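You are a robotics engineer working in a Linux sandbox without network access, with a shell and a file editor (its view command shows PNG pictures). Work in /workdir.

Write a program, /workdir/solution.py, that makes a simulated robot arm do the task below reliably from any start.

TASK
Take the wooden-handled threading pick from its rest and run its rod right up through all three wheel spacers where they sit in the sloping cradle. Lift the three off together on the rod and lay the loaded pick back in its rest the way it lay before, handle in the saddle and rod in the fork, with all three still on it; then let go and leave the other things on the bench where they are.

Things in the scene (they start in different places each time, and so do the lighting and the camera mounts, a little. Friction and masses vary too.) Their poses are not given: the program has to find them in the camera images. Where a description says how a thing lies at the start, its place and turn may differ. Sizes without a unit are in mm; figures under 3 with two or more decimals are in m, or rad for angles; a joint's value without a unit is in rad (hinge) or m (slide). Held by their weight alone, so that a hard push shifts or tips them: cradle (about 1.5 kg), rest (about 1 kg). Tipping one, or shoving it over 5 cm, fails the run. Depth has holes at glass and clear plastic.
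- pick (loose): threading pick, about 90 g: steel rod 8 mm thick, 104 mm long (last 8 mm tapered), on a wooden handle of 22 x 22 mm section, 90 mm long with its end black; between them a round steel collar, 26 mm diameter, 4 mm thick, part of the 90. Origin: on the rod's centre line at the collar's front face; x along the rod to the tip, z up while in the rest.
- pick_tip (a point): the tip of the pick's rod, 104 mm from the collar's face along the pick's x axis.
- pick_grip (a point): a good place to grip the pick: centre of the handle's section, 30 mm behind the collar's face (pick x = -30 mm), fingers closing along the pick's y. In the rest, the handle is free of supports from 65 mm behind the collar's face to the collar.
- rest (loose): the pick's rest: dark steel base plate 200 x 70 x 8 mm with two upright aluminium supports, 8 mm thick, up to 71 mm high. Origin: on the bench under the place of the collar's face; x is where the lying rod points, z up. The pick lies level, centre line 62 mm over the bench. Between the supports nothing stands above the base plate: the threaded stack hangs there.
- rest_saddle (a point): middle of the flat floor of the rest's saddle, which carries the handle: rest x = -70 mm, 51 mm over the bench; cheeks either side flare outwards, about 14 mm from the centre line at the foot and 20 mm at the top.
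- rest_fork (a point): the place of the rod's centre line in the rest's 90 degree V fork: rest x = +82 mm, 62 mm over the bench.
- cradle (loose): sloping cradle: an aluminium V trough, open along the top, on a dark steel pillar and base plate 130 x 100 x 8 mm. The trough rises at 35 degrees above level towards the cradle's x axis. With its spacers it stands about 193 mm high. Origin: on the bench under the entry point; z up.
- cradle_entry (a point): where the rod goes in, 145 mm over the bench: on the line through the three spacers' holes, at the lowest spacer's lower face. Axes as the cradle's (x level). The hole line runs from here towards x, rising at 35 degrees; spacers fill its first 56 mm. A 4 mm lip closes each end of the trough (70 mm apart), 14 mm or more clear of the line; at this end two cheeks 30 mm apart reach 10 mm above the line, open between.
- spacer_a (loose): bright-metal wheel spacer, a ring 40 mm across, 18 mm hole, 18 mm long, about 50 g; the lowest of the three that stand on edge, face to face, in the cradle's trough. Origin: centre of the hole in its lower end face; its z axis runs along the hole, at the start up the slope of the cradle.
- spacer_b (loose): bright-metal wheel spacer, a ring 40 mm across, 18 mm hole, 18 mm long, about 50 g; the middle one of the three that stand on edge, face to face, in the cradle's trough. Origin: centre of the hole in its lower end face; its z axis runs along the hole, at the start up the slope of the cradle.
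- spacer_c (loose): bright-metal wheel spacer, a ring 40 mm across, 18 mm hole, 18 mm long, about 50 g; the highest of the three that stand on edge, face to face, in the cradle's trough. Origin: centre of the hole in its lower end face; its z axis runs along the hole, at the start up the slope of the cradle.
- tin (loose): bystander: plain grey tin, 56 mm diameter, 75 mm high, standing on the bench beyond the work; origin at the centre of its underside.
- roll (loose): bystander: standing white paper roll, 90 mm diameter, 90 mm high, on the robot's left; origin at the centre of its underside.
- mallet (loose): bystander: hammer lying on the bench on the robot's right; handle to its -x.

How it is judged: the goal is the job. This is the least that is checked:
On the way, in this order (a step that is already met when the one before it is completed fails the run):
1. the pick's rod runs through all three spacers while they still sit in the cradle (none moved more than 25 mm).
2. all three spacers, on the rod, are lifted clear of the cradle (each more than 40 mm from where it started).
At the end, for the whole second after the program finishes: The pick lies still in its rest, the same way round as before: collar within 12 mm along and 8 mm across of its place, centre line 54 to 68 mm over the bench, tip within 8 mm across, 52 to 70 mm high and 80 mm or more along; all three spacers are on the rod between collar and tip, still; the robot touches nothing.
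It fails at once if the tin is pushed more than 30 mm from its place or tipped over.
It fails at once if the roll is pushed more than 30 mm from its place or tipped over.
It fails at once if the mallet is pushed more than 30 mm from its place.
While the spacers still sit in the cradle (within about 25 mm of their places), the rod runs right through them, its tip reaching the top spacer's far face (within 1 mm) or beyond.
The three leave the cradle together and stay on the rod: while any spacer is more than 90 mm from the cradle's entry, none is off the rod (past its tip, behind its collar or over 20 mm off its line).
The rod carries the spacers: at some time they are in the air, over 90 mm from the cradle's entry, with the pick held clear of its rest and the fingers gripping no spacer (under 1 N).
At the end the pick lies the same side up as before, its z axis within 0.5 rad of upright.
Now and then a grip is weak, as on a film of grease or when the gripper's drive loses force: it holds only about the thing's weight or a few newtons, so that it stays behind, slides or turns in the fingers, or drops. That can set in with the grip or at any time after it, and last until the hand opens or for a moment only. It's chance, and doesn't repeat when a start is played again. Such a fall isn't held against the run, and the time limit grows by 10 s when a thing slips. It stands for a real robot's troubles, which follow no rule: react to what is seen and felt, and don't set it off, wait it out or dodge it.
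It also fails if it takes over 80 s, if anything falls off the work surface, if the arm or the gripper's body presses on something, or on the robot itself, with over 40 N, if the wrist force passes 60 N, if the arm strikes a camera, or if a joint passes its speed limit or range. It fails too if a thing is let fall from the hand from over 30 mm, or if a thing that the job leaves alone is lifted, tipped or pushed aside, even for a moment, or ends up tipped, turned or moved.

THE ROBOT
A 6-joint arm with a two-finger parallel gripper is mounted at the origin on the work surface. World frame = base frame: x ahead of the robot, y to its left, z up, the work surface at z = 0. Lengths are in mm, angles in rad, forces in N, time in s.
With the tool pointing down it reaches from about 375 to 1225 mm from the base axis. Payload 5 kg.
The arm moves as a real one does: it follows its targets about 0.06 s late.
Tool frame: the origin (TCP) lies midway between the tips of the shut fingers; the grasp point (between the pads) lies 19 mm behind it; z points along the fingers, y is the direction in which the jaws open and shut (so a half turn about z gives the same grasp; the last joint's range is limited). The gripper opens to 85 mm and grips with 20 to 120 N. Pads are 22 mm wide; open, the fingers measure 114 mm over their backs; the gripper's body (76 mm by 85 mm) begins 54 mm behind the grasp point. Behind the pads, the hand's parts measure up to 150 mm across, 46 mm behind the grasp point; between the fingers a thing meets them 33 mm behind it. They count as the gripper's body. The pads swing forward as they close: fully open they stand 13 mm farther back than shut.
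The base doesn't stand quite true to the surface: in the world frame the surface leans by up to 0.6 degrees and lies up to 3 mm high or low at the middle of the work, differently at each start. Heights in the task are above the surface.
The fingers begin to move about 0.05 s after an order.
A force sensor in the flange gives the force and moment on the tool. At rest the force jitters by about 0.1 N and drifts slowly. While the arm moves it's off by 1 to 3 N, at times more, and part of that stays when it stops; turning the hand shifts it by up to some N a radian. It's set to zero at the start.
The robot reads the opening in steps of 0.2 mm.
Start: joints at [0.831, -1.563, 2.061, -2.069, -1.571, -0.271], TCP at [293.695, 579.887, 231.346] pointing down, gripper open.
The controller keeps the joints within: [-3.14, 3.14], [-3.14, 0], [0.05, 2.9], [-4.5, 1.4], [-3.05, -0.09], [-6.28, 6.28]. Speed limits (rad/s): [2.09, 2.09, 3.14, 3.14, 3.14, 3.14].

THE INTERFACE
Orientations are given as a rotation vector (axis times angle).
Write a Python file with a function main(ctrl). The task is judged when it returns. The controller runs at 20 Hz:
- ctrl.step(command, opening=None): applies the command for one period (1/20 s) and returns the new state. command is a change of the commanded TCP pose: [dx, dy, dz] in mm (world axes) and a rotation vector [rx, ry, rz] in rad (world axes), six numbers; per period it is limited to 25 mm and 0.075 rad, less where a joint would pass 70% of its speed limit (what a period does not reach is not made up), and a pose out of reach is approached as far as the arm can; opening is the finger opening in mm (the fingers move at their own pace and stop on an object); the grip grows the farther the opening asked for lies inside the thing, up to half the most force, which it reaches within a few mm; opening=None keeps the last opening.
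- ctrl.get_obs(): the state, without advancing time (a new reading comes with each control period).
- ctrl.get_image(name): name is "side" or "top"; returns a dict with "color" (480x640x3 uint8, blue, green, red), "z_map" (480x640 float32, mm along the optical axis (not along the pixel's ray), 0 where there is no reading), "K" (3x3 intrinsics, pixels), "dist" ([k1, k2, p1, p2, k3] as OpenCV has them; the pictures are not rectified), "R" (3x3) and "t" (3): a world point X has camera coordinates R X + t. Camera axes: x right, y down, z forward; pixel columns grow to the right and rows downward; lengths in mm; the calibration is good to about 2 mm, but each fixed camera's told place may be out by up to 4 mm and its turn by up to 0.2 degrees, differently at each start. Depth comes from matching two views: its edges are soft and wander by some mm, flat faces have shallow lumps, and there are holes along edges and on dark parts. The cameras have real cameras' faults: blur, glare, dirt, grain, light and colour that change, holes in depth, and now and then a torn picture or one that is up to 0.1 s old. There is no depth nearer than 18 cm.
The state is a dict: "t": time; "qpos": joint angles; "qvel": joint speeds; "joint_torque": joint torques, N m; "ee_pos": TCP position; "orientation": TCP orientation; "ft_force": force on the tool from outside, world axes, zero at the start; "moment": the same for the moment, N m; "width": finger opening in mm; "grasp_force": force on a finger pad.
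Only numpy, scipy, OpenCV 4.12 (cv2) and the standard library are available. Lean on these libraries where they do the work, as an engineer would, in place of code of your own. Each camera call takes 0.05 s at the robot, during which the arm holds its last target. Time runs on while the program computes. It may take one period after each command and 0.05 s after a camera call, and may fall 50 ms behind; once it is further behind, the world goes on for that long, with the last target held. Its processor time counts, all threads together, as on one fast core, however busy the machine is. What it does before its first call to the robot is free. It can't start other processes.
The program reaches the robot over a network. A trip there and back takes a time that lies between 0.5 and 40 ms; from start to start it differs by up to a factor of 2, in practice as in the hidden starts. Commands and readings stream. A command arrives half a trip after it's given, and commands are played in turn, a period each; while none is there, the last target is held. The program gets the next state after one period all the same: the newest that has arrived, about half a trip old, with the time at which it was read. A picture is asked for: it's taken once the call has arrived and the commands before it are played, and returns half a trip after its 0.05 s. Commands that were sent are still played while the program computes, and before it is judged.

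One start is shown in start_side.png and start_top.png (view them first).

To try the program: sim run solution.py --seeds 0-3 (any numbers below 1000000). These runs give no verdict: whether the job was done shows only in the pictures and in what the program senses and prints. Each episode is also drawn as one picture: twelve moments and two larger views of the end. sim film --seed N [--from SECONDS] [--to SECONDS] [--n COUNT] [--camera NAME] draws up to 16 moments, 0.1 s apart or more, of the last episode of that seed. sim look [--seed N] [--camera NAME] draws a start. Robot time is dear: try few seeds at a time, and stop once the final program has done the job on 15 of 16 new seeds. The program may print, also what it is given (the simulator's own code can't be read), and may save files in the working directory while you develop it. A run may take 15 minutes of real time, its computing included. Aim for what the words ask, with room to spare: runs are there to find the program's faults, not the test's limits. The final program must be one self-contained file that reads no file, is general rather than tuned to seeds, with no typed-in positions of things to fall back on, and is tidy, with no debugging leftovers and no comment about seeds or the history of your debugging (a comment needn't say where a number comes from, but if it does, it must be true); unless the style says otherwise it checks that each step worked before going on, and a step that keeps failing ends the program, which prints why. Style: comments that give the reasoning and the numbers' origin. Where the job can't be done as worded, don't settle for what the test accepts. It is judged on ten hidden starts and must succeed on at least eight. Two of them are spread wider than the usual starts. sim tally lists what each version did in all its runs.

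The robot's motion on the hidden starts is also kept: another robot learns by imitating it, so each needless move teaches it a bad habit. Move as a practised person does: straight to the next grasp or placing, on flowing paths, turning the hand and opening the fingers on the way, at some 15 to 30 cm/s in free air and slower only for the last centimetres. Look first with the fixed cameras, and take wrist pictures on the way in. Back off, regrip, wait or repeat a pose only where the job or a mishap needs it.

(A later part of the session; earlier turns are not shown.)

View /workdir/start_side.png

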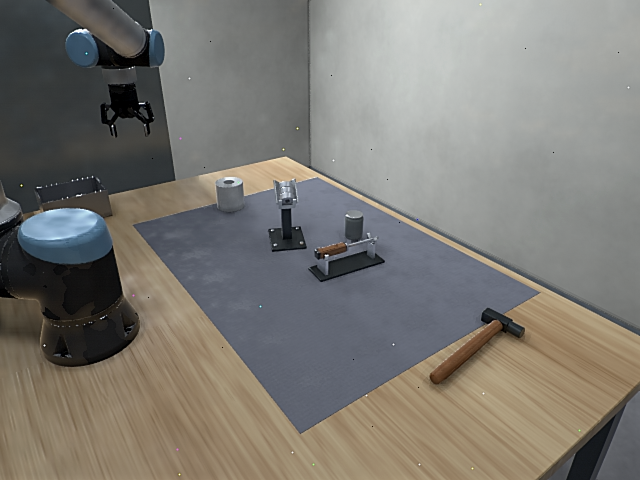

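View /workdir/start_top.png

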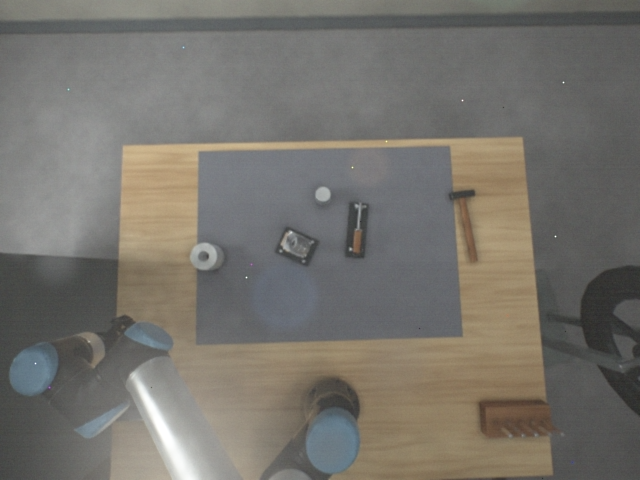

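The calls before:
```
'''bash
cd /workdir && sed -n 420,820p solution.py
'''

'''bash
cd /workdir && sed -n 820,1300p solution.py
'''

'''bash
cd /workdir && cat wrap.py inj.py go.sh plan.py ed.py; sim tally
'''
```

```text
            shift = (SCAN[k] + 0.125 * (right - left) / (2 * top - left - right)) * pixel
            # Strong edges were measured to scatter by some 0.3 pixel. The rod can be out by a
            # whole one, as one of its flanks often melts into the background.
            sigma = pixel * np.hypot(1.1 if curve.kind == "ridge" else 0.3, 3.0 / top)
            normal = unit(across - shift * ray / (ray @ ray))
            rows.append([*curve.points[piece].mean(0), *normal, 1 / sigma])
    return np.array(rows).reshape(-1, 7)


def sight_errors(view, T, rows):
    return ((to_world(T, rows[:, :3]) - view.eye) * rows[:, 3:6]).sum(1) * rows[:, 6]


def robust_fit(errors, start):
    """Minimise errors(u), in standard deviations and with a Cauchy loss, under a unit prior on u."""
    def cost(u):
        e = errors(u) / 1.5
        return np.r_[1.5 * np.sign(e) * np.sqrt(np.log1p(e * e)), u]
    return least_squares(cost, start, method="lm", ftol=3e-3, x_scale="jac").x


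class Scene:
    """One joint estimate of the cameras' errors, the bench's lie and the places of the things."""
    ERROR = (slice(0, 7), slice(7, 14))
    BENCH, REST, CRADLE, LIE = slice(14, 17), slice(17, 20), slice(20, 23), slice(23, 25)
    # Standard deviations, about half of the task's bounds where it gives them.
    SPREAD = np.array(2 * ([2.0] * 3 + [0.0016] * 3 + [0.002])    # camera: place, turn, depth scale
                      + [2.0, 0.006, 0.006]                       # bench: height, two slopes
                      + 2 * [30.0, 30.0, 0.5]                     # rest, cradle: x, y, yaw
                      + [0.7, 0.006])                             # pick in its rest: y, yaw

    def __init__(self, ctrl, fixtures):
        self.views = [View(ctrl, name, 3) for name in CAMERAS]
        self.patches, clouds = [], []
        for view in self.views:
            cloud = view.cloud()
            patches, plane = bench_patches(cloud)
            cloud[:, 2] -= cloud[:, :2] @ plane[:2] + plane[2]
            self.patches.append(patches)
            clouds.append(cloud[cloud[:, 2] < TALLEST])
        heights, points = height_map(clouds[0]), np.vstack(clouds)
        self.prior = np.zeros(len(self.SPREAD))
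        self.prior[self.REST], self.prior[self.CRADLE] = (
            fixture.find(heights, points[points[:, 2] > 5]) for fixture in fixtures)
        self.x = self.prior.copy()

        self.fixture_sightings, self.wrist_sightings = [], []
        self.adjust()
        self.sharpen(self.views, (self.lying, pick_curves))

        # Whatever else stands on the bench: the top camera's points, less stray ones, with a
        # column under each, since it cannot see what is underneath.
        others = clouds[0][clouds[0][:, 2] > 12]
        standing = to_world(self.bench(), others)
        others = others[(distance(REST + SEATED_PICK, self.rest(), standing) > 14)
                        & (distance(CRADLE + [STACK], self.cradle(), standing) > 14)]
        others = others[cKDTree(others).query(others, k=[8])[0][:, 0] < 7.5]
        columns = [others[others[:, 2] > drop] - (0, 0, drop) for drop in range(0, 200, 12)]
        self.others = cKDTree(to_world(self.bench(), np.vstack(columns)))

    def values(self, group, x):
        return (self.x if x is None else x)[group]

    def bench(self, x=None):
        height, pitch, roll = self.values(self.BENCH, x)
        return frame(*WORK_MIDDLE[:2], height, 0, pitch, roll) @ frame(*-WORK_MIDDLE)

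    def rest(self, x=None):
        *place, yaw = self.values(self.REST, x)
        return self.bench(x) @ frame(*place, yaw=yaw)

    def cradle(self, x=None):
        *place, yaw = self.values(self.CRADLE, x)
        return self.bench(x) @ frame(*place, yaw=yaw)

    def lying(self, x=None):
        """The pick as it lay at the start."""
        y, yaw = self.values(self.LIE, x)
        return self.rest(x) @ SEAT @ frame(y=y, yaw=yaw)

    def warp(self, view, x=None):
        """Takes a true position to where the view's told calibration puts it."""
        error = self.values(self.ERROR[view.camera], x)
        return frame(*view.eye) @ frame(*error[:6]) @ frame(*-view.eye)

    def corrected(self, view, points, x=None):
        """The true positions of points from the view's depth picture."""
        scale = 1 + self.values(self.ERROR[view.camera], x)[6]
        return to_local(self.warp(view, x), view.eye + scale * (points - view.eye))

    def sighting(self, view, pose, curves, window, is_hand=False):
        T = self.warp(view) @ pose(self.x)
        hand = T if is_hand else None
        return view, pose, sight(view, T, curves(to_local(T, view.eye)), window, hand)

    def adjust(self):
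        sightings = self.fixture_sightings + self.wrist_sightings

        def errors(u):
            x = self.prior + u * self.SPREAD
            bench, warps = self.bench(x), [self.warp(view, x) for view in self.views]
            poses = {pose: pose(x) for pose in {s[1] for s in sightings}}
            return np.concatenate(
                [to_local(bench, self.corrected(view, patches, x))[:, 2] / 2.0    # 2 mm lumps
                 for view, patches in zip(self.views, self.patches)]
                + [sight_errors(view, warps[view.camera] @ poses[pose], rows)
                   for view, pose, rows in sightings])
        self.x = self.prior + self.SPREAD * robust_fit(errors, (self.x - self.prior) / self.SPREAD)

    def sharpen(self, views, *more):
        """Fit rest and cradle to their edges in these views, searching ever more narrowly."""
        things = ((self.rest, lambda eye: box_outline(REST_PLATE, eye, (0, 1))),
                  (self.cradle, lambda eye: box_outline(CRADLE_PLATE, eye, (0, 1))),
                  (self.cradle, lambda eye: box_outline(PILLAR, eye, (2,))), *more)
        for window in (2.0, 1.0, 0.7):
            self.fixture_sightings = [self.sighting(view, pose, curves, window)
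                                      for view in views for pose, curves in things]
            self.adjust()

    def calibrate(self, views, hand):
        """Tie the cameras to the robot by views of its wrist at a known pose."""
        earlier = self.wrist_sightings
        for window in (1.8, 0.8):
            self.wrist_sightings = earlier + [
                self.sighting(view, lambda x: hand, wrist_curves, window, True) for view in views]
            self.adjust()

    def votes(self, views, points, hand=None):
        """View.votes() on true positions, indexed by view, wood or rod, and point."""
        return np.array([view.votes(to_world(self.warp(view), points),
                                    None if hand is None else self.warp(view) @ hand)
                         for view in views])

    def tally(self, views, pick, hand=None):
        """The numbers of votes for and against the pick's being at a pose."""
        votes = self.votes(views, to_world(pick, np.vstack([WOOD_SAMPLES, ROD_SAMPLES])), hand)
        votes = np.c_[votes[:, 0, :len(WOOD_SAMPLES)], votes[:, 1, len(WOOD_SAMPLES):]]
        return (votes > 0).sum(), (votes < 0).sum()

    def refine_pick(self, views, base, spread, hand=None, wood=np.zeros((0, 3))):
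        """Move a pick from `base` onto its lines in the views and onto any depth points of wood.

        `spread` says how far it may be from there in x, y, z, yaw and pitch at the wood's middle.
        Also returns the sum of the squared weights with which its rod was seen.
        """
        def pose(u):
            return base @ frame(-43) @ frame(*spread * u) @ frame(43)

        u = np.zeros(5)
        for window in (1.8, 0.9):
            seen = []
            for view in views:
                warp = self.warp(view)
                T = warp @ pose(u)
                seen.append((view, warp, sight(view, T, pick_curves(to_local(T, view.eye), 94),
                                               window, None if hand is None else warp @ hand)))
            # Neighbouring depth readings share their error, so each counts for little.
            u = robust_fit(lambda u: np.concatenate(
                [distance([HANDLE], pose(u), wood) / 7]
                + [sight_errors(view, warp @ pose(u), rows) for view, warp, rows in seen]), u)
        return pose(u), sum((rows[rows[:, 0] > 0, 6] ** 2).sum() for _, _, rows in seen)

    def held_pick(self, views, hand, grip):
        """The pick's pose in the hand: `grip`, unless the views speak against it.

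        The grip as made is good to about 1 mm, which is better than the views can measure it.
        """
        ayes, noes = self.tally(views, hand @ grip, hand)
        self.last_fit = [int(ayes), int(noes)]
        if noes <= max(4, 0.15 * ayes):
            return grip

        # Between flat pads the pick can only slide along x and z and turn about y, so all its
        # poses are tried on one map of votes in that plane. A no counts more than a yes, or the
        # pose that shows most of itself would win; small moves are liked a little better.
        plane = np.mgrid[-148:149:4, :1, -148:149:4].reshape(3, -1).T
        votes = self.votes(views, to_world(hand, plane), hand)
        maps = np.where(votes > 0, 0.4, votes).sum(0).reshape(2, 75, 75)
        moves = np.mgrid[-24:25:4, -24:13:4, -1.1:0.55:0.05].reshape(3, -1).T
        dx, dz, turn = moves.T[..., None]
        score = -((moves / (10, 10, 0.7)) ** 2).sum(1)
        for samples, plane_map in zip((WOOD_SAMPLES, ROD_SAMPLES), maps):
            x, _, z = to_world(grip, samples).T
            spots = np.array([dx + np.cos(turn) * x - np.sin(turn) * z,
                              dz + np.sin(turn) * x + np.cos(turn) * z])
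            score += ndimage.map_coordinates(plane_map, spots / 4 + 37, order=1).sum(1)
        dx, dz, turn = np.average(moves, axis=0, weights=np.exp(score - score.max()))
        rough = hand @ frame(dx, z=dz, pitch=turn) @ grip
        pick, _ = self.refine_pick(views, rough, np.array([3, 0, 2.5, 0, 0.05]), hand)
        new_ayes, new_noes = self.tally(views, pick, hand)
        self.last_fit += [np.array([dx, dz, turn * 57.3]), coords(between(hand, pick) @ np.linalg.inv(grip))[[0, 2, 4]] * (1, 1, 57.3), int(new_ayes), int(new_noes)]
        is_better = new_noes <= min(noes - 5, noes / 2) and new_ayes > max(8, 0.8 * ayes)
        return between(hand, pick) if is_better else grip

    def seated_pick(self, views, hand=None):
        """The pick's pose if the views show it lying properly in its rest, else None."""
        seat = self.rest() @ SEAT
        pick, _ = self.refine_pick(views, seat, np.array([5, 0, 3, 0, 0.06]), hand)
        along, _, up, _, pitch, _ = coords(between(seat, pick))
        ayes, noes = self.tally(views, seat @ frame(along), hand)
        self.last_seat = (along, up, pitch * 57.3, int(ayes), int(noes))
        # Tighter than the task's 12 mm along, 6 mm up and 8 mm up at the tip. Too low it cannot
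        # lie without tipping a long way, which the votes show.
        if abs(along) < 7 and up < 4.5 and pitch < 0.06 and ayes > max(12, 3.5 * noes):
            return seat @ frame(along)
        return None

    def loose_pick(self, views):
        """The pose of the pick wherever it lies, or None if too little of it shows."""
        wood = np.vstack([self.corrected(view, view.cloud(view.wood)) for view in views])
        height = to_local(self.bench(), wood)[:, 2]
        wood = wood[(height > 9) & (height < TALLEST)]
        wood = wood[(self.others.query(wood, distance_upper_bound=20)[0] > 12)
                    & (distance(CRADLE + [STACK], self.cradle(), wood) > 6)]
        if len(wood) < 40:
            return None
        crowd = cKDTree(wood).query_ball_point(wood, 25, return_length=True)
        for reach in (75, 50):
            centre = wood[crowd.argmax()] if reach == 75 else np.median(wood, axis=0)
            wood = wood[np.linalg.norm(wood - centre, axis=1) < reach]
        middle = np.median(wood, axis=0)
        axis = np.linalg.svd(wood - middle, full_matrices=False)[2][0]
        few = wood[::len(wood) // 120 + 1]
        spread = np.array([15.0, 15.0, 15.0, 0.3, 0.3])
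        options = []
        for ahead in (axis, -axis):
            base = frame(*middle, np.arctan2(ahead[1], ahead[0]), np.arcsin(ahead[2]))

            def pose(u):
                return base @ frame(*spread * u) @ frame(43)

            u = robust_fit(lambda u: distance([HANDLE], pose(u), few) / 3, [0, 0, -0.5, 0, 0])
            pick, lines = self.refine_pick(views, pose(u), spread / 3, wood=few)
            # The wood is the same from both ends; at one the rod shows, as a line or in depth.
            rod = to_world(pick, ROD_SAMPLES)
            solid = sum(np.mean(abs(view.beyond(to_world(self.warp(view), rod), 1) + 8) < 16)
                        for view in views)
            options.append((lines + solid, pick))
        self.last_options = [o[0] for o in options]
        pick = max(options, key=lambda option: option[0])[1]
        ayes, noes = self.tally(views, pick)
        self.last_options += [int(ayes), int(noes)]
        return pick @ frame(roll=-coords(pick)[5]) if ayes > max(20, 2 * noes) else None

    def stack_length(self, views, pick, upto):
        """The length of rod, from the collar to x = upto, that no view shows to be bare."""
        along = np.arange(1.0, upto, 2)
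        bare = np.zeros(len(along), bool)
        for view in views:
            T = self.warp(view) @ pick
            middles = to_world(T, np.outer(along, (1, 0, 0))) - (0, 0, 5)    # spacers hang 5 low
            aside = 12 * unit(np.cross(T[:3, 0], T[:3, 3] - view.eye))
            for flank in (middles + aside, middles - aside):
                bare |= view.beyond(flank) > 3 + view.to_bench(flank) / 5
        return 2.0 * (~bare).sum()

    def cradle_is_full(self, top):
        """Whether the top view shows the spacers' backs; an empty trough is 48 mm lower."""
        backs = np.linspace((8, 0, 20), (48, 0, 20), 9)
        beyond = top.beyond(to_world(self.warp(top) @ self.cradle() @ HOLE_LINE, backs))
        return np.sum(beyond > 20) < 2


# ---------------------------------------------------------------------------------------------
# Paths: arrays of hand poses as coords()
# ---------------------------------------------------------------------------------------------

METRIC = np.array([1, 1, 1, 230, 230, 230])    # 1 rad counts as 230 mm: 1.2 rad/s at 280 mm/s
OPEN, SHUT = 46.0, 12.0     # 12 mm of room beside the handle; 10 mm inside it for the full grip
STANDOFF = 18.0             # of the tip before the entry, where the last look is taken
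FULL_DEPTH = 95.0           # the collar stops 5 mm short of the cheeks, the tip is 39 mm through


def balls(xs, ys, zs, radius):
    return [(x, y, z, radius) for x in xs for y in ys for z in zs]


def hand_balls(opening):
    """Balls (x, y, z, radius) that cover fingers, knuckles, gripper body and wrist."""
    side = opening / 2
    return np.array(balls((-4, 4), (-side - 7, side + 7), (-10, 5, 20), 9)
                    + balls((0,), (-side - 29, side + 29), (50, 72), 21)
                    + balls((0,), (0,), (95, 135), 44) + balls((0,), (0,), (195, 265), 52))


def carrying_balls(grip, loaded):
    pick = (balls(np.linspace(-79, -11, 6), (0,), (0,), 15)
            + balls(np.linspace(10, 100, 10), (0,), (0,), 5))
    pick = np.array(pick + (balls((12, 32, 52), (0,), (-5,), 23) if loaded else []))
    return np.vstack([hand_balls(22), np.c_[to_world(grip, pick[:, :3]), pick[:, 3]]])


def wrist_place(poses):
    """Base angle, and reach and height over the shoulder of the fourth joint, for each pose.

    The link lengths (shoulder 181 high, wrist 174 aside, 120 on, 271 over the grasp point)
    were fitted to the robot's own joint and tool readings.
    """
    hands = np.array([frame(*pose) for pose in poses])
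    wrist = hands[:, :3, 3] + 271 * hands[:, :3, 2]
    base = (np.arctan2(wrist[:, 1], wrist[:, 0])
            - np.arcsin(174 / np.hypot(wrist[:, 0], wrist[:, 1]).clip(175)))
    aside = np.c_[-np.sin(base), np.cos(base), np.zeros(len(base))]
    link = np.cross(aside, hands[:, :3, 2])
    joint = wrist - 120 * link / np.linalg.norm(link, axis=1, keepdims=True)
    return base, joint[:, 0] * np.cos(base) + joint[:, 1] * np.sin(base), joint[:, 2] - 181


def clearance(scene, poses, body, rest, cradle):
    """For each pose the least gap between the body's balls and anything on the bench."""
    centres = np.array([to_world(frame(*pose), body[:, :3]) for pose in poses])
    gaps = [to_local(scene.bench(), centres)[..., 2],
            scene.others.query(centres, distance_upper_bound=100)[0]]
    gaps += [distance(parts, T, centres)
             for parts, T in ((rest, scene.rest()), (cradle, scene.cradle())) if parts]
    return (np.min(gaps, axis=0) - body[:, 3]).min(1)


def arc(path):
    return np.r_[0, np.cumsum(np.linalg.norm(np.diff(path, axis=0) * METRIC, axis=1))]


def controls(poses):
    points = np.array([coords(T) for T in poses])
    points[:, 3:] = np.unwrap(points[:, 3:], axis=0)
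    return points


def spline(points):
    """A path from the first control point to the last that rounds off those between."""
    degree = min(3, len(points) - 1)
    knots = np.r_[[0] * degree, np.linspace(0, 1, len(points) - degree + 1), [1] * degree]
    return BSpline(knots, points, degree)(np.linspace(0, 1, 25 * len(points)))


def route(scene, body, leave, arrive, rest, cradle):
    """The lowest smooth path that leaves and arrives by the given poses and keeps 20 mm clear.

    Near its ends, where the hand is close to things on purpose, less room is asked for.
    """
    points = controls(leave + arrive)
    a, b = points[len(leave) - 1:len(leave) + 1]
    options = []
    for height in np.arange(min(a[2], b[2]), 360, 25):
        arch = a + np.outer((0.15, 0.85), b - a)
        arch[:, 2] = arch[:, 2].clip(height)
        path = spline(np.insert(points, len(leave), arch, axis=0))
        s = arc(path)
        probes = path[np.searchsorted(s, np.linspace(0, s[-1], int(s[-1] / 15) + 2)[:-1])]
        gaps = clearance(scene, np.vstack([probes, path[-1]]), body, rest, cradle)
        wanted = np.full(len(probes), 20.0)
        for end in (0, -1):
            away = np.linalg.norm(probes[:, :3] - path[end, :3], axis=1) - 40
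            wanted = np.minimum(wanted, np.where(away < 0, min(gaps[end], 0) - 6, 6 + away / 4))
        options.append(((gaps[:-1] - wanted).min(), path))
        if options[-1][0] >= 0:
            return path
    best = max(spare for spare, _ in options)
    return next(path for spare, path in options if spare > best - 2)


def threading(entry, grip, slant, depths):
    """Hand poses with the tip at the given depths in the holes.

    The rod starts off the holes' line by slant = (yaw, dip, roll) and straightens as it goes in,
    turning about the middle of its threaded length; 20 degrees use 3 of the 5 mm of play. It runs
    0.7 mm high, as a spacer gives way upwards but not downwards.
    """
    poses = []
    for depth in depths:
        share = (1 - smoothstep((depth - 40) / 45)) / np.hypot(1, max(depth, 0) / 20)
        pivot = np.clip(depth, 0, STACK_LENGTH) / 2
        pick = (entry @ frame(pivot, 0, 0.7, share * slant[0], -share * slant[1], slant[2])
                @ frame(depth - pivot - ROD_LENGTH))
        poses.append(pick @ np.linalg.inv(grip))
    return controls(poses)


def choose_slant(scene, grip):
    """The straightest way in that keeps the handle off the bench and whatever stands on it."""
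    entry = scene.cradle() @ HOLE_LINE

    def reach(roll):
        return wrist_place(threading(entry, grip, (0, 0.07, roll), [-STANDOFF]))[1][0]

    # Leaning back, the wrist can come near the shoulder; the rod is round, so the hand may roll
    # about it. At the stated least reach of 375 mm the fourth joint stands 212 mm out.
    roll = max(np.radians([0, 10, -10, 20, -20, 30, -30]), key=lambda roll: min(reach(roll), 200))
    body, options = carrying_balls(grip, False), []
    for size in np.radians([4, 8, 12, 16, 20, 24]):
        for side in np.radians([0, 45, -45, 85, -85]):
            slant = (size * np.sin(side), size * np.cos(side), roll)
            poses = threading(entry, grip, slant, np.linspace(-STANDOFF, FULL_DEPTH, 14))
            options.append((clearance(scene, poses, body, REST, None).min(), slant))
            if options[-1][0] > 9:
                return slant
    return max(options)[1]


# ---------------------------------------------------------------------------------------------
# The arm
```

```text
# The arm
# ---------------------------------------------------------------------------------------------

PERIOD = 0.05
FREE_SPEED, LOADED_SPEED, NEAR_SPEED = 280.0, 230.0, 45.0
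HAND_MOMENT = 2.3       # N m that the hand's weight gives when it points level; measured


class Arm:
    def __init__(self, ctrl):
        self.ctrl = ctrl
        self.state = ctrl.get_obs()
        self.target = self.hand()
        self.trail = [self.target]
        self.forces, self.moments, self.squeezes = [], [], []
        self.record()

    def record(self):
        R = self.hand()[:3, :3]
        self.forces.append(self.state["ft_force"])
        self.squeezes.append(self.state["grasp_force"])
        # In the hand's axes, less the moment of the hand's own weight.
        self.moments.append(self.state["moment"] @ R - HAND_MOMENT * np.r_[-R[2, 1], R[2, 0], 0])

    def hand(self):
        tool = frame(*self.state["ee_pos"])
        tool[:3, :3] = Rotation.from_rotvec(self.state["orientation"]).as_matrix()
        return tool @ np.linalg.inv(TOOL)

    def holds(self):
        return 17 < self.state["width"] < 33     # the handle is 22 wide, 31 over its corners

    def is_firm(self):
        """A sound grip reads 58 N. Dips of up to two readings were seen to leave the pick in place."""
        return self.holds() and max(self.squeezes[-3:]) > 30

    def jolt(self, readings=1):
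        """The jump in force that the last readings share; its offset wanders too far to go by."""
        jumps = self.forces[-readings:] - np.median(self.forces[-9:], axis=0)
        return np.linalg.norm(jumps, axis=1).min()

    def step(self, target=None, opening=None):
        target = self.target if target is None else target
        old, new = self.target @ TOOL, target @ TOOL
        turn = Rotation.from_matrix(new[:3, :3] @ old[:3, :3].T).as_rotvec()
        self.state = self.ctrl.step(np.r_[new[:3, 3] - old[:3, 3], turn], opening)
        self.target = target
        self.trail.append(target)
        self.record()

    def settle(self):
        """Let the arm's 0.06 s lag and the cameras' 0.1 s pass."""
        for _ in range(3):
            self.step()

    def fingers(self, opening, until):
        for _ in range(12):
            self.step(opening=opening)
            if until():
                return True
        return False

    def follow(self, path, speed, gentle=(0, 0), opening=None, watch=None):
        """Run along a path, slowly for its first and last `gentle` mm.

        Stops early if watch() returns something, and returns that.
        """
        s = arc(path)
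        if s[-1] < 0.1:
            return None
        grid, ds = np.linspace(0, s[-1], int(s[-1] / 2) + 3, retstep=True)

        def at(where):
            return np.array([np.interp(where, s, column) for column in path.T]).T

        def rate(values):
            return np.gradient(values, ds, axis=0)

        # 0.7 m/s^2 along the path and 1 m/s^2 in bends are too little to slide a spacer on a level
        # rod. The first two joints are kept under 1.2 rad/s; the controller drops what passes 1.46.
        poses = at(grid)
        bend = np.linalg.norm(rate(ndimage.gaussian_filter1d(rate(poses * METRIC), 2, 0)), axis=1)
        base, out, up = wrist_place(poses)
        swing = np.maximum(abs(rate(base)), np.hypot(rate(out), rate(up)) / np.hypot(out, up))
        v = np.minimum(np.sqrt(1000 / (bend + 1e-9)), 1.2 / (swing + 1e-9)).clip(0, speed)
        v[(grid < gentle[0]) | (grid > s[-1] - gentle[1])] = NEAR_SPEED
        v[[0, -1]] = 0
        gain = 2 * 700 * grid
        v = np.sqrt(np.minimum(np.minimum.accumulate(v ** 2 - gain) + gain,
                               np.minimum.accumulate((v ** 2 + gain)[::-1])[::-1] - gain).clip(0))
        times = np.r_[0, np.cumsum(2 * ds / (v[1:] + v[:-1]))]
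        count = int(np.ceil(times[-1] / PERIOD))
        stations = np.interp(np.linspace(0, times[-1], count + 1), times, grid)
        for before, station in zip(stations, stations[1:]):
            self.step(frame(*at(station)), opening)
            trouble = watch and watch()
            if trouble:
                # Unless something is in the way, brake at 1.6 m/s^2 so as not to fling the pick.
                for stride in np.arange(station - before - 4, 0, -4) if self.jolt() < 6 else ():
                    station += stride
                    self.step(frame(*at(station)))
                return trouble
        return None

    def move(self, *poses, speed=150.0, **options):
        return self.follow(spline(controls([self.target, *poses])), speed, **options)

    def retrace(self, mark, watch):
        """Go back the way the hand has come since its trail had `mark` entries."""
        return self.follow(controls(self.trail[mark - 1:][::-1]), 100, watch=watch)


# ---------------------------------------------------------------------------------------------
# The job
# ---------------------------------------------------------------------------------------------

def complain(trouble):
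    if trouble:
        raise Mishap(trouble)


class Job:
    def __init__(self, ctrl):
        fixtures = [Fixture("rest", REST + SEATED_PICK, 6), Fixture("cradle", CRADLE + [STACK], 35)]
        self.ctrl = ctrl
        self.arm = Arm(ctrl)
        self.lookout = self.arm.target      # from the start pose the arm hides nothing
        self.scene = self.survey(fixtures)
        self.grip = None            # the pick's pose in the hand while it is held
        self.sound = False          # whether that grip is firm and known well enough to thread with
        self.loaded = False         # whether the spacers have left the cradle on the rod
        self.taken_mark = None      # the length of the arm's trail when it took the pick
        self.slant = None           # the way into the holes, from the stand-off until lifted clear
        self.bare_moment = None     # the wrist moment before the rod went in

    def survey(self, fixtures):
        for _ in range(3):
            try:
                return Scene(self.ctrl, fixtures)
            except Mishap as mishap:
                reason = mishap
        raise Failure(reason)

    def run(self):
        pick = self.scene.lying()
        for _ in range(10):
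            try:
                if self.grip is None:
                    self.take(pick)
                if self.sound and not self.loaded:
                    self.thread()
                self.put_back()
            except Mishap as mishap:
                print(f"{self.arm.state['t']:.1f} s: {mishap}")
                self.recover()
            if self.grip is None:
                pick, seated = self.find_pick()
                if seated and self.loaded:
                    return
        raise Failure("ten tries went wrong")

    # -- What is seen and felt

    def look(self, *cameras, count=1):
        self.arm.settle()
        return [View(self.ctrl, name, count) for name in cameras]

    def bumped(self):
        # The spacers' tap on the collar reads up to 20 N too, but for one reading only.
        if self.arm.jolt(2) > 10 or self.arm.jolt() > 25:
            return "the hand ran into something"
        return None

    def lost(self):
        return self.bumped() if self.arm.holds() else "the pick slipped out of the fingers"

    def loosened(self):
        return self.lost() or (None if self.arm.is_firm() else "the grip went weak")

    def entry(self):
        return self.scene.cradle() @ HOLE_LINE

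    def is_in_holes(self, pick):
        T = between(self.entry(), pick)
        tip = to_world(T, (ROD_LENGTH, 0, 0))
        if not 2 < tip[0] < ROD_LENGTH + 5 or T[0, 0] < 0.85:
            return False
        return np.linalg.norm(tip - T[:3, 0] * tip[0] / T[0, 0]) < 12     # where it passes the entry

    def set_grip(self, pick):
        """Note the pose in the hand of a pick that lay at `pick`; the pads set y, yaw and roll."""
        x, _, z, _, pitch, _ = coords(between(self.arm.trail[self.taken_mark - 1], pick))
        self.grip = frame(x, z=z, pitch=pitch)

    def calibrate(self, views):
        """Correct the cameras, and with them the belief of where the pick lay when it was taken."""
        lay = between(self.scene.rest(), self.arm.trail[self.taken_mark - 1] @ self.grip)
        self.scene.calibrate(views, self.arm.hand())
        self.set_grip(self.scene.rest() @ lay)

    def check_grip(self, views):
        """Update the pick's pose in the hand, and say by how far its tip has moved."""
        before = self.grip
        self.grip = self.scene.held_pick(views, self.arm.hand(), before)
        return np.linalg.norm((self.grip - before) @ (ROD_LENGTH, 0, 0, 1))

    def find_pick(self):
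        """Where the pick is now that the hand is empty, and whether it lies properly in its rest."""
        arm, scene = self.arm, self.scene

        def has_load(pick, upto):
            return scene.stack_length(views, pick, upto) > 44     # three cover 54 mm, two 36

        views = self.look("side")
        pick = scene.seated_pick(views, arm.hand())
        if pick is not None and (not self.loaded or has_load(pick, 76)):    # the fork is at 78
            return pick, True

        if self.travel(hand_balls(OPEN), [arm.target, arm.target @ frame(z=60)], [self.lookout],
                       REST + SEATED_PICK, CRADLE + [STACK]):
            arm.move(raised(arm.target, 100), self.lookout)
        for _ in range(2):
            views = self.look(*CAMERAS, count=3)
            scene.sharpen(views)        # the mishap may have shifted rest or cradle
            pick = scene.seated_pick(views)
            seated = pick is not None
            pick = pick if seated else scene.loose_pick(views)
            if pick is not None:
                break
        else:
            raise Failure("cannot find the pick")
        self.loaded = not (scene.cradle_is_full(views[0]) or self.is_in_holes(pick))
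        if self.loaded and not has_load(pick, 76 if seated else ROD_LENGTH):
            raise Failure("a spacer is neither in the cradle nor on the rod")
        return pick, seated

    # -- The steps

    def travel(self, body, leave, arrive, rest, cradle, **options):
        options = {"speed": FREE_SPEED, "watch": self.bumped, **options}
        return self.arm.follow(route(self.scene, body, leave, arrive, rest, cradle), **options)

    def choose_grasp(self, pick):
        """The hand's pose at the usual grip point, or the nearest one that has room."""
        options = []
        lean = min(0, 0.6 - coords(pick)[4])        # no further back than it leans to thread
        for x, tilt in ((GRIP_X, 0), (GRIP_X - 20, 0), (GRIP_X, 0.35), (GRIP_X, -0.35)):
            for lift in (0, 3, 6, 9):               # on the bench the fingertips need the room
                hand = pick @ frame(x, pitch=lean + tilt) @ frame(z=lift)
                gap = clearance(self.scene, [coords(hand)], hand_balls(OPEN), REST, CRADLE)[0]
                options.append((gap, hand))
                if gap > 3:
                    return hand
        return max(options, key=lambda option: option[0])[1]

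    def take(self, pick):
        arm, scene = self.arm, self.scene
        hand = self.choose_grasp(pick)
        if np.linalg.norm(hand[:3, 3] - arm.target[:3, 3]) < 20:     # the fingers are round it
            complain(arm.move(hand, watch=self.bumped))
        else:
            above = min(90, np.linalg.norm(hand[:3, 3] - arm.target[:3, 3]) / 2)
            complain(self.travel(hand_balls(OPEN), [arm.target],
                                 [hand @ frame(z=above), hand @ frame(z=above / 2), hand],
                                 REST + SEATED_PICK, CRADLE + [STACK], gentle=(0, 5), opening=OPEN))
        arm.fingers(SHUT, lambda: arm.state["width"] < 33)
        first, self.taken_mark = self.taken_mark is None, len(arm.trail)
        self.set_grip(pick)
        # Only the rest or the holes fix the pick's pose well enough to thread from.
        in_rest = abs(coords(between(scene.rest() @ SEAT, pick)) * METRIC)[1:].max() < 5
        self.sound = in_rest or self.is_in_holes(pick)
        if first:       # the arm has to stand while the fingers close anyway
            self.calibrate([View(self.ctrl, "side")])
        if not arm.fingers(SHUT, lambda: arm.holds() and arm.squeezes[-1] > 30):
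            raise Mishap("the fingers got no firm hold")

    def thread(self):
        """Bring the pick before the entry, unless it hangs there already, and run the rod in."""
        arm = self.arm
        slant = choose_slant(self.scene, self.grip)
        if not self.is_in_holes(arm.target @ self.grip):
            start = frame(*threading(self.entry(), self.grip, slant, [-STANDOFF])[0])
            complain(self.travel(carrying_balls(self.grip, False),
                                 [arm.target, raised(arm.target, 25), raised(arm.target, 50)],
                                 [raised(start @ frame(-28), 45), start], REST, CRADLE + [STACK],
                                 gentle=(4, 2), watch=self.loosened))
        views = self.look(*CAMERAS)
        self.calibrate(views)
        if self.check_grip(views) > 10 and not self.is_in_holes(arm.target @ self.grip):
            raise Mishap("the pick has turned or slid in the fingers")
        self.slant = slant
        # If the tip is stopped, it has most likely sagged by less than the views can show.
        for height in (0, 6, 12):
            if self.insert(self.entry() @ frame(z=height)):
                return
            arm.settle()
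        raise Mishap("the rod will not go in")

    def depth(self):
        """How far the held pick's tip has passed the entry."""
        return to_world(between(self.entry(), self.arm.hand() @ self.grip), (ROD_LENGTH, 0, 0))[0]

    def slide(self, entry, goal, watch):
        """Run the tip along the holes' line to the depth `goal`, joining it in the first 10 mm."""
        depths = np.linspace(self.depth(), goal, 80)
        path = threading(entry, self.grip, self.slant, depths)
        offset = controls([frame(*path[0]), self.arm.target])[1] - path[0]
        joining = np.clip(abs(goal - depths[0]), 0.1, 10)
        path += np.outer(1 - smoothstep(abs(depths - depths[0]) / joining), offset)
        slow = arc(path)[np.argmax(depths > 18)]        # until the taper is well inside
        return self.arm.follow(path, 100, gentle=(slow, 0), watch=watch)

    def insert(self, entry):
        """Run the rod up through the holes; if it is stopped, draw it back and return False."""
        arm = self.arm
        self.bare_moment, bare_force = np.mean(arm.moments[-2:], axis=0), arm.forces[-1]
        from_outside = self.depth() < 0

        def stopped():
            # Shoving the spacers takes only some 1.5 N, which the force's noise hides; 170 mm
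            # from the sensor it makes 0.25 N m, and the moment's noise was measured at 0.01.
            # Once the tip is in, a spacer may rub or ride on the rod.
            entering = from_outside and -6 < self.depth() < 12
            moment_limit, force_limit = (0.16, 4.5) if entering else (0.7, 8.0)
            load = np.maximum(
                np.linalg.norm(arm.moments[-2:] - self.bare_moment, axis=1) / moment_limit,
                np.linalg.norm(arm.forces[-2:] - bare_force, axis=1) / force_limit)
            return "stopped" if load.min() > 1 or load[-1] > 3 else self.loosened()

        trouble = self.slide(entry, FULL_DEPTH, stopped)
        if trouble != "stopped":
            complain(trouble)
        elif self.depth() < FULL_DEPTH - 15:        # later it is only the collar at the cheeks
            print(f"{arm.state['t']:.1f} s: the rod was stopped {self.depth():.0f} mm in")
            complain(self.slide(entry, -STANDOFF, self.lost))
            return False
        if not from_outside:        # at the start of this the pick still leaned on something
            arm.settle()
            self.bare_moment = arm.moments[-1]
        return True

    def landing(self):
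        """The hand's poses over the rest and in it."""
        seat = self.scene.rest() @ SEAT
        x, _, z, _, pitch, _ = coords(self.grip)
        # The hand leans to make up for a pick that has turned, as far as the wrist stays off the
        # shoulder. The rest of the turn is undone by the fork, which the rod then meets first.
        for lean in np.linspace(-pitch, min(-pitch, 0), 6):
            grip = frame(pitch=-lean - pitch) @ self.grip
            down = raised(seat, 0.5) @ np.linalg.inv(grip)      # 0.5 mm high so as not to press
            droop = -(pitch + lean)
            hover = raised(down @ frame(pitch=0.15), 35 + 120 * np.sin(droop))
            if wrist_place([coords(hover)])[1][0] > 185 and (self.loaded or lean < 0.6):
                break
        return hover, down

    def put_back(self):
        """Carry the pick, and the spacers if it is in them, to its rest and let go."""
        arm = self.arm
        start = arm.target
        lifting = self.sound and not self.loaded
        if lifting:
            # Square to the holes, since the cheeks bar the way back and the top lip the way on.
            leave = [frame(*self.entry()[:3, 2] * lift) @ start for lift in (0, 25, 50, 66, 80)]
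        else:
            # Tip up, so that any spacers run back to the collar.
            tip_up = max(0, 0.6 - coords(start @ self.grip)[4]) if self.loaded else 0
            leave = [start, raised(start, 30), raised(start @ frame(pitch=min(tip_up, 0.7)), 70)]
        firm = arm.is_firm()

        def carried():
            if lifting and not self.loaded:
                # Once clear of the cheeks, after some 35 mm, the three were measured to add
                # 0.25 N m; a pick that turns in the fingers instead adds next to nothing.
                lift = np.linalg.norm(arm.hand()[:3, 3] - start[:3, 3])
                added = np.median(arm.moments[-3:], axis=0)[1] - self.bare_moment[1]
                self.loaded = lift > 35 and added > 0.12
                if lift > 56 and not self.loaded:
                    return "the spacers did not come up with the rod"
            return self.loosened() if firm else self.lost()

        with_load = lifting or self.loaded
        hover, _ = self.landing()
        complain(self.travel(carrying_balls(self.grip, with_load), leave, [raised(hover, 45), hover],
                             REST, CRADLE if with_load else CRADLE + [STACK],
                             speed=LOADED_SPEED, gentle=(8, 0), watch=carried))
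        moved = self.check_grip(self.look("side"))
        self.slant = None
        complain(self.lost())

        hover, down = self.landing()
        force = arm.forces[-1]
        touched = arm.move(*([hover] if moved > 10 else []), raised(down, 14), down, gentle=(0, 8),
                           watch=lambda: np.linalg.norm(arm.forces[-1] - force) > 12)
        arm.step(arm.hand() if touched else None)
        self.let_go(withdraw=self.loaded)

    def let_go(self, withdraw):
        arm = self.arm
        arm.fingers(OPEN, lambda: arm.state["width"] > 36)
        self.grip = None
        if withdraw:
            arm.move(arm.target @ frame(z=35), raised(arm.target @ frame(z=35), 35), speed=200)

    def recover(self):
        """Leave the hand either open, or clear of the cradle with the pick in a known pose."""
        arm = self.arm
        self.sound = False
        if self.grip is not None and arm.holds() and not self.loaded:
            moved = arm.target[:3, 3] - arm.trail[self.taken_mark - 1][:3, 3]
            if self.slant is not None:
                self.slide(self.entry(), -STANDOFF, self.lost)
            elif np.linalg.norm(moved) < 40:        # still over the place where it lay
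                arm.retrace(self.taken_mark, self.bumped)
                self.grip = None
        self.slant = None
        if self.grip is not None and arm.holds():
            self.check_grip(self.look(*CAMERAS))
        if self.grip is None or not arm.holds():
            self.let_go(withdraw=False)


def main(ctrl):
    try:
        Job(ctrl).run()
        print("Done: the pick lies in its rest with the three spacers on its rod.")
    except Failure as failure:
        print(f"Stopped: {failure}.")
```

```text

import pickle as _pk, time as _time
np.set_printoptions(suppress=True,precision=2,linewidth=200)
_LOG={'obs':[],'marks':[],'shots':[]}
class _C:
    def __init__(s,c): s.c=c; s.hook=None
    def get_obs(s): return s.c.get_obs()
    def step(s,cmd,opening=None):
        if s.hook: opening=s.hook(opening)
        o=s.c.step(cmd,opening); _LOG['obs'].append(dict(o,cmd=np.array(cmd))); return o
    def get_image(s,n):
        im=s.c.get_image(n); _LOG['shots'].append((n,im,s.c.get_obs())); return im
def mark(name):
    _LOG['marks'].append((name,_LOG['obs'][-1]['t'] if _LOG['obs'] else 0,len(_LOG['shots'])))
def _tr(cls,name,after=None,mk=True):
    f=getattr(cls,name)
    def g(self,*a,**k):
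        if mk: mark(name)
        r=f(self,*a,**k)
        if after: after(self,r,a)
        return r
    setattr(cls,name,g)
for _n in('take','insert','put_back','let_go','recover','find_pick'): _tr(Job,_n)
_tr(Job,'insert',lambda s,r,a:print(' slant',np.degrees(s.slant),'grip',coords(s.grip),'cradle',s.scene.x[20:23],'rest',s.scene.x[17:20]),False)
_tr(Scene,'held_pick',lambda s,r,a:print(' held',getattr(s,'last_fit',None)),False)
_tr(Scene,'seated_pick',lambda s,r,a:print(' seated',r is not None,[np.ravel(v) for v in getattr(s,'last_seat',[])]),False)
_tr(Scene,'loose_pick',lambda s,r,a:print(' loose',None if r is None else coords(r),getattr(s,'last_options',0)),False)
_tr(Scene,'stack_length',lambda s,r,a:print(' stack',r),False)
_cal=Scene.calibrate
def _calib(s,v,h):
    mark('cal');e=s.cradle()@HOLE_LINE;_cal(s,v,h);print(' cal entry moved',between(e,s.cradle()@HOLE_LINE)[:3,3],[len(x[2]) for x in s.wrist_sightings[-len(v):]])
Scene.calibrate=_calib
_main=main
def main(ctrl):
    global _c
    _c=_C(ctrl); _c.hook=globals().get('_hook')
    try: _main(_c)
    finally:
        fn='/workdir/data/r%d.pkl'%int(abs(_LOG['shots'][0][1]['t'][0]*1000)); _LOG['shots']=[(n,dict(im,z_map=np.uint16(im['z_map']*8)),o) for n,im,o in _LOG['shots'][:40]]; _pk.dump(_LOG,open(fn,'wb')); _q=[(round(o['t'],2),round(o['grasp_force'])) for i,o in enumerate(_LOG['obs']) if 20<o['width']<22.5 and o['grasp_force']<40 and i>3 and abs(_LOG['obs'][i-3]['width']-21.5)<1 and i+2<len(_LOG['obs']) and _LOG['obs'][i+2]['width']<23]; print(' dips',_q[:12],len(_q)); print('LOG',fn,[(m[0],round(m[1],1)) for m in _LOG['marks']])
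_S={'t0':None,'done':False,'last':None}
def _hook(opening):
    phase,delay,dur,val=_INJ
    if opening is not None:_S['last']=opening
    if _S['done'] or not _LOG['obs']: return opening
    t=_LOG['obs'][-1]['t'];m=[x for x in _LOG['marks'] if x[0]==phase]
    if not m or t<m[0][1]+delay: return opening
    if _S['t0'] is None: _S['t0']=t;print(' INJECT',_INJ,t)
    if t>_S['t0']+dur or (opening or 0)>30: _S['done']=True;return _S['last']
    return val
#!/bin/bash
# go.sh seed "phase,delay,dur,opening"
(cat solution.py wrap.py inj.py; echo "_INJ=($2)") > dev_$1.py; sim run dev_$1.py --seeds $1 2>&1 | grep -v "cal entry\|slant\|^1 run\|printed:" | sed 's/np.float64//g; s/array//g' | cut -c1-400
import solution as so
from mock import *
rng=np.random.default_rng(int(sys.argv[1]))
def cyl(c,r,h): return np.array([[c[0]+r*np.cos(a),c[1]+r*np.sin(a),z] for a in np.arange(0,6.28,.15) for z in np.linspace(0,h,8)])
def layout():
    while 1:
        S=object.__new__(Scene);S.x=np.zeros(25)
        S.x[17:20]=rng.uniform(430,640),rng.uniform(-350,350),np.radians(rng.uniform(-28,28))
        S.x[20:23]=rng.uniform(370,720),rng.uniform(-330,380),np.radians(rng.uniform(45,112))
        if np.hypot(*(S.x[17:19]-S.x[20:22]))<150: continue
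        if distance(CRADLE,S.cradle(),to_world(S.rest(),REST_PLATE.lattice()[::20])).min()<10: continue
        o=np.vstack([cyl((rng.uniform(680,800),rng.uniform(-40,40)),28,75),cyl((rng.uniform(500,650),rng.uniform(430,480)),45,90),[[x,y,25] for y in [rng.uniform(-520,-450)] for x in range(420,720,5)]])
        if min(distance(CRADLE,S.cradle(),o).min(),distance(REST,S.rest(),o).min())<15: continue
        S.others=cKDTree(o);S.calibrate=lambda *a:None;S.held_pick=lambda v,h,g:g;return S
class C:
    def __init__(s): s.p=np.array([293.695,579.887,231.346]);s.R=Rotation.from_rotvec([-2.6766,-1.6447,0]);s.w=85;s.t=0;s.log=[];s.g=85
    def get_obs(s):
        R=s.R.as_matrix()@np.diag([1,-1,-1]);m=2.3*np.array([-R[2,1],R[2,0],0])+(0,.15*s.__dict__.get('ld',0),0)
        return dict(t=s.t,ee_pos=s.p.copy(),orientation=s.R.as_rotvec(),ft_force=np.zeros(3),moment=R@m,width=s.w,grasp_force=58*(s.w<22))
    def step(s,c,o=None):
        s.p+=c[:3];s.R=Rotation.from_rotvec(c[3:])*s.R;s.t+=.05
        if o is not None:s.g=o
        s.w=max(21.2,s.w+np.clip(s.g-s.w,-7,7));T=frame(*s.p);T[:3,:3]=s.R.as_matrix();s.log.append((s.ph,coords(T@np.linalg.inv(TOOL)),c));return s.get_obs()
paths=[]
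for n in range(int(sys.argv[2])):
    S=layout();c=C();J=object.__new__(Job);J.ctrl=c;J.arm=Arm(c);J.scene=S;J.grip=J.taken_mark=J.slant=None;J.loaded=False;J.look=lambda *a:J.arm.settle();so.View=lambda *a:None
    t=time.process_time();c.ph=0;J.take(S.lying());c.ph=1;ins=J.insert
    def I(e): c.ph=2;return ins(e)
    J.insert=I;J.thread();g=J.grip;c.ph=3;c.ld=1;J.put_back();t=time.process_time()-t
    ph=np.array([l[0] for l in c.log]);P=np.array([l[1] for l in c.log]);cm=np.array([l[2] for l in c.log])
    out=[]
    for k,(body,r,cr) in enumerate(((hand_balls(OPEN),REST+SEATED_PICK,CRADLE+[STACK]),(carrying_balls(g,0),REST,CRADLE+[STACK]),(carrying_balls(g,0),REST,None),(carrying_balls(g,1),REST,CRADLE))):
        Q=P[ph==k];gp=clearance(S,Q,body,r,cr)
        m=np.ones(len(Q),bool) if k==2 else (np.linalg.norm(Q[:,:3]-Q[0,:3],axis=1)>35)&(np.linalg.norm(Q[:,:3]-(Q[-1,:3] if k<3 else P[ph==0][-1,:3]),axis=1)>(35 if k<3 else 75))
        out+=[gp[m].min() if m.any() else 99,Q[:,2].max()]
    b,o,u=wrist_place(P);D=np.hypot(o,u);q2=np.arctan2(u,o)+np.arccos((613**2+D**2-571**2)/(2*613*D));q3=np.pi-np.arccos((613**2+571**2-D**2)/(2*613*571))
    print(n,S.x[[17,18,20,21]].round(),np.degrees(S.x[[19,22]]).round(),'sl',np.degrees(choose_slant(S,g)).round(),'gap/top',np.round(out),'reach',o.min().round(),'q3',q3.max().round(2),'dq',np.array([abs(np.diff(x)).max()*20 for x in(b,q2,q3)]),'st',np.linalg.norm(cm[:,:3],axis=1).max().round(),np.linalg.norm(cm[:,3:],axis=1).max().round(3),'T',round(c.t,1),round(t,2))
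    im=np.full((330,450,3),255,np.uint8);f=lambda p,k:np.int32(np.c_[(620-p[:,1])*.38,(900-p[:,0])*.3 if k else 325-p[:,2]*.35])
    for k in(0,1):
        for parts,T in((REST,S.rest()),(CRADLE+[STACK],S.cradle())):
            for p in parts:
                for q in f(to_world(T,p.lattice()[::7]),k): im[q[1],q[0]]=120
        for j,col in enumerate(((0,160,0),(255,0,0),(0,0,0),(0,0,255))):
            for q in f(P[ph==j],k): cv2.circle(im,q.tolist(),1,col,-1)
    paths.append(im)
cv2.imwrite('pics/o.png',np.vstack([np.hstack(paths[i:i+4]) for i in range(0,16,4)]))
s=open('/workdir/solution.py').read()
def rep(a,b):
    global s
    assert s.count(a)==1,(s.count(a),a)
    s=s.replace(a,b)
def span(a,b,new):
    global s
    i=s.index(a);j=s.index(b,i) if b else len(s);s=s[:i]+new+s[j:]
def save(): open('/workdir/solution.py','w').write(s)
version 1, cap.py: 6 runs, on seeds 0-5; peak wrist force 0 N, highest fall 0 mm, largest shift of a thing to be left alone 0 mm
version 2, dev.py: 3 runs, on seeds 1-3; peak wrist force 60 N, highest fall 2 mm, largest shift of a thing to be left alone 226 mm
version 3, dev.py: 5 runs, on seeds 0,2,16,18,30; peak wrist force 33 N, highest fall 9 mm, largest shift of a thing to be left alone 0 mm
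version 4, dev.py: 1 runs, on seeds 3; peak wrist force 4 N, highest fall 0 mm, largest shift of a thing to be left alone 0 mm
version 5, dev.py: 6 runs, on seeds 0,2,11,15,19,34; peak wrist force 22 N, highest fall 2 mm, largest shift of a thing to be left alone 0 mm
version 6, dev_42.py: 1 runs, on seeds 42; peak wrist force 13 N, highest fall 2 mm, largest shift of a thing to be left alone 0 mm
version 7, dev_40.py: 1 runs, on seeds 40; peak wrist force 4 N, highest fall 69 mm, largest shift of a thing to be left alone 0 mm
version 8, dev_41.py: 1 runs, on seeds 41; peak wrist force 8 N, highest fall 186 mm, largest shift of a thing to be left alone 11 mm
The program as it stands hasn't run.
```

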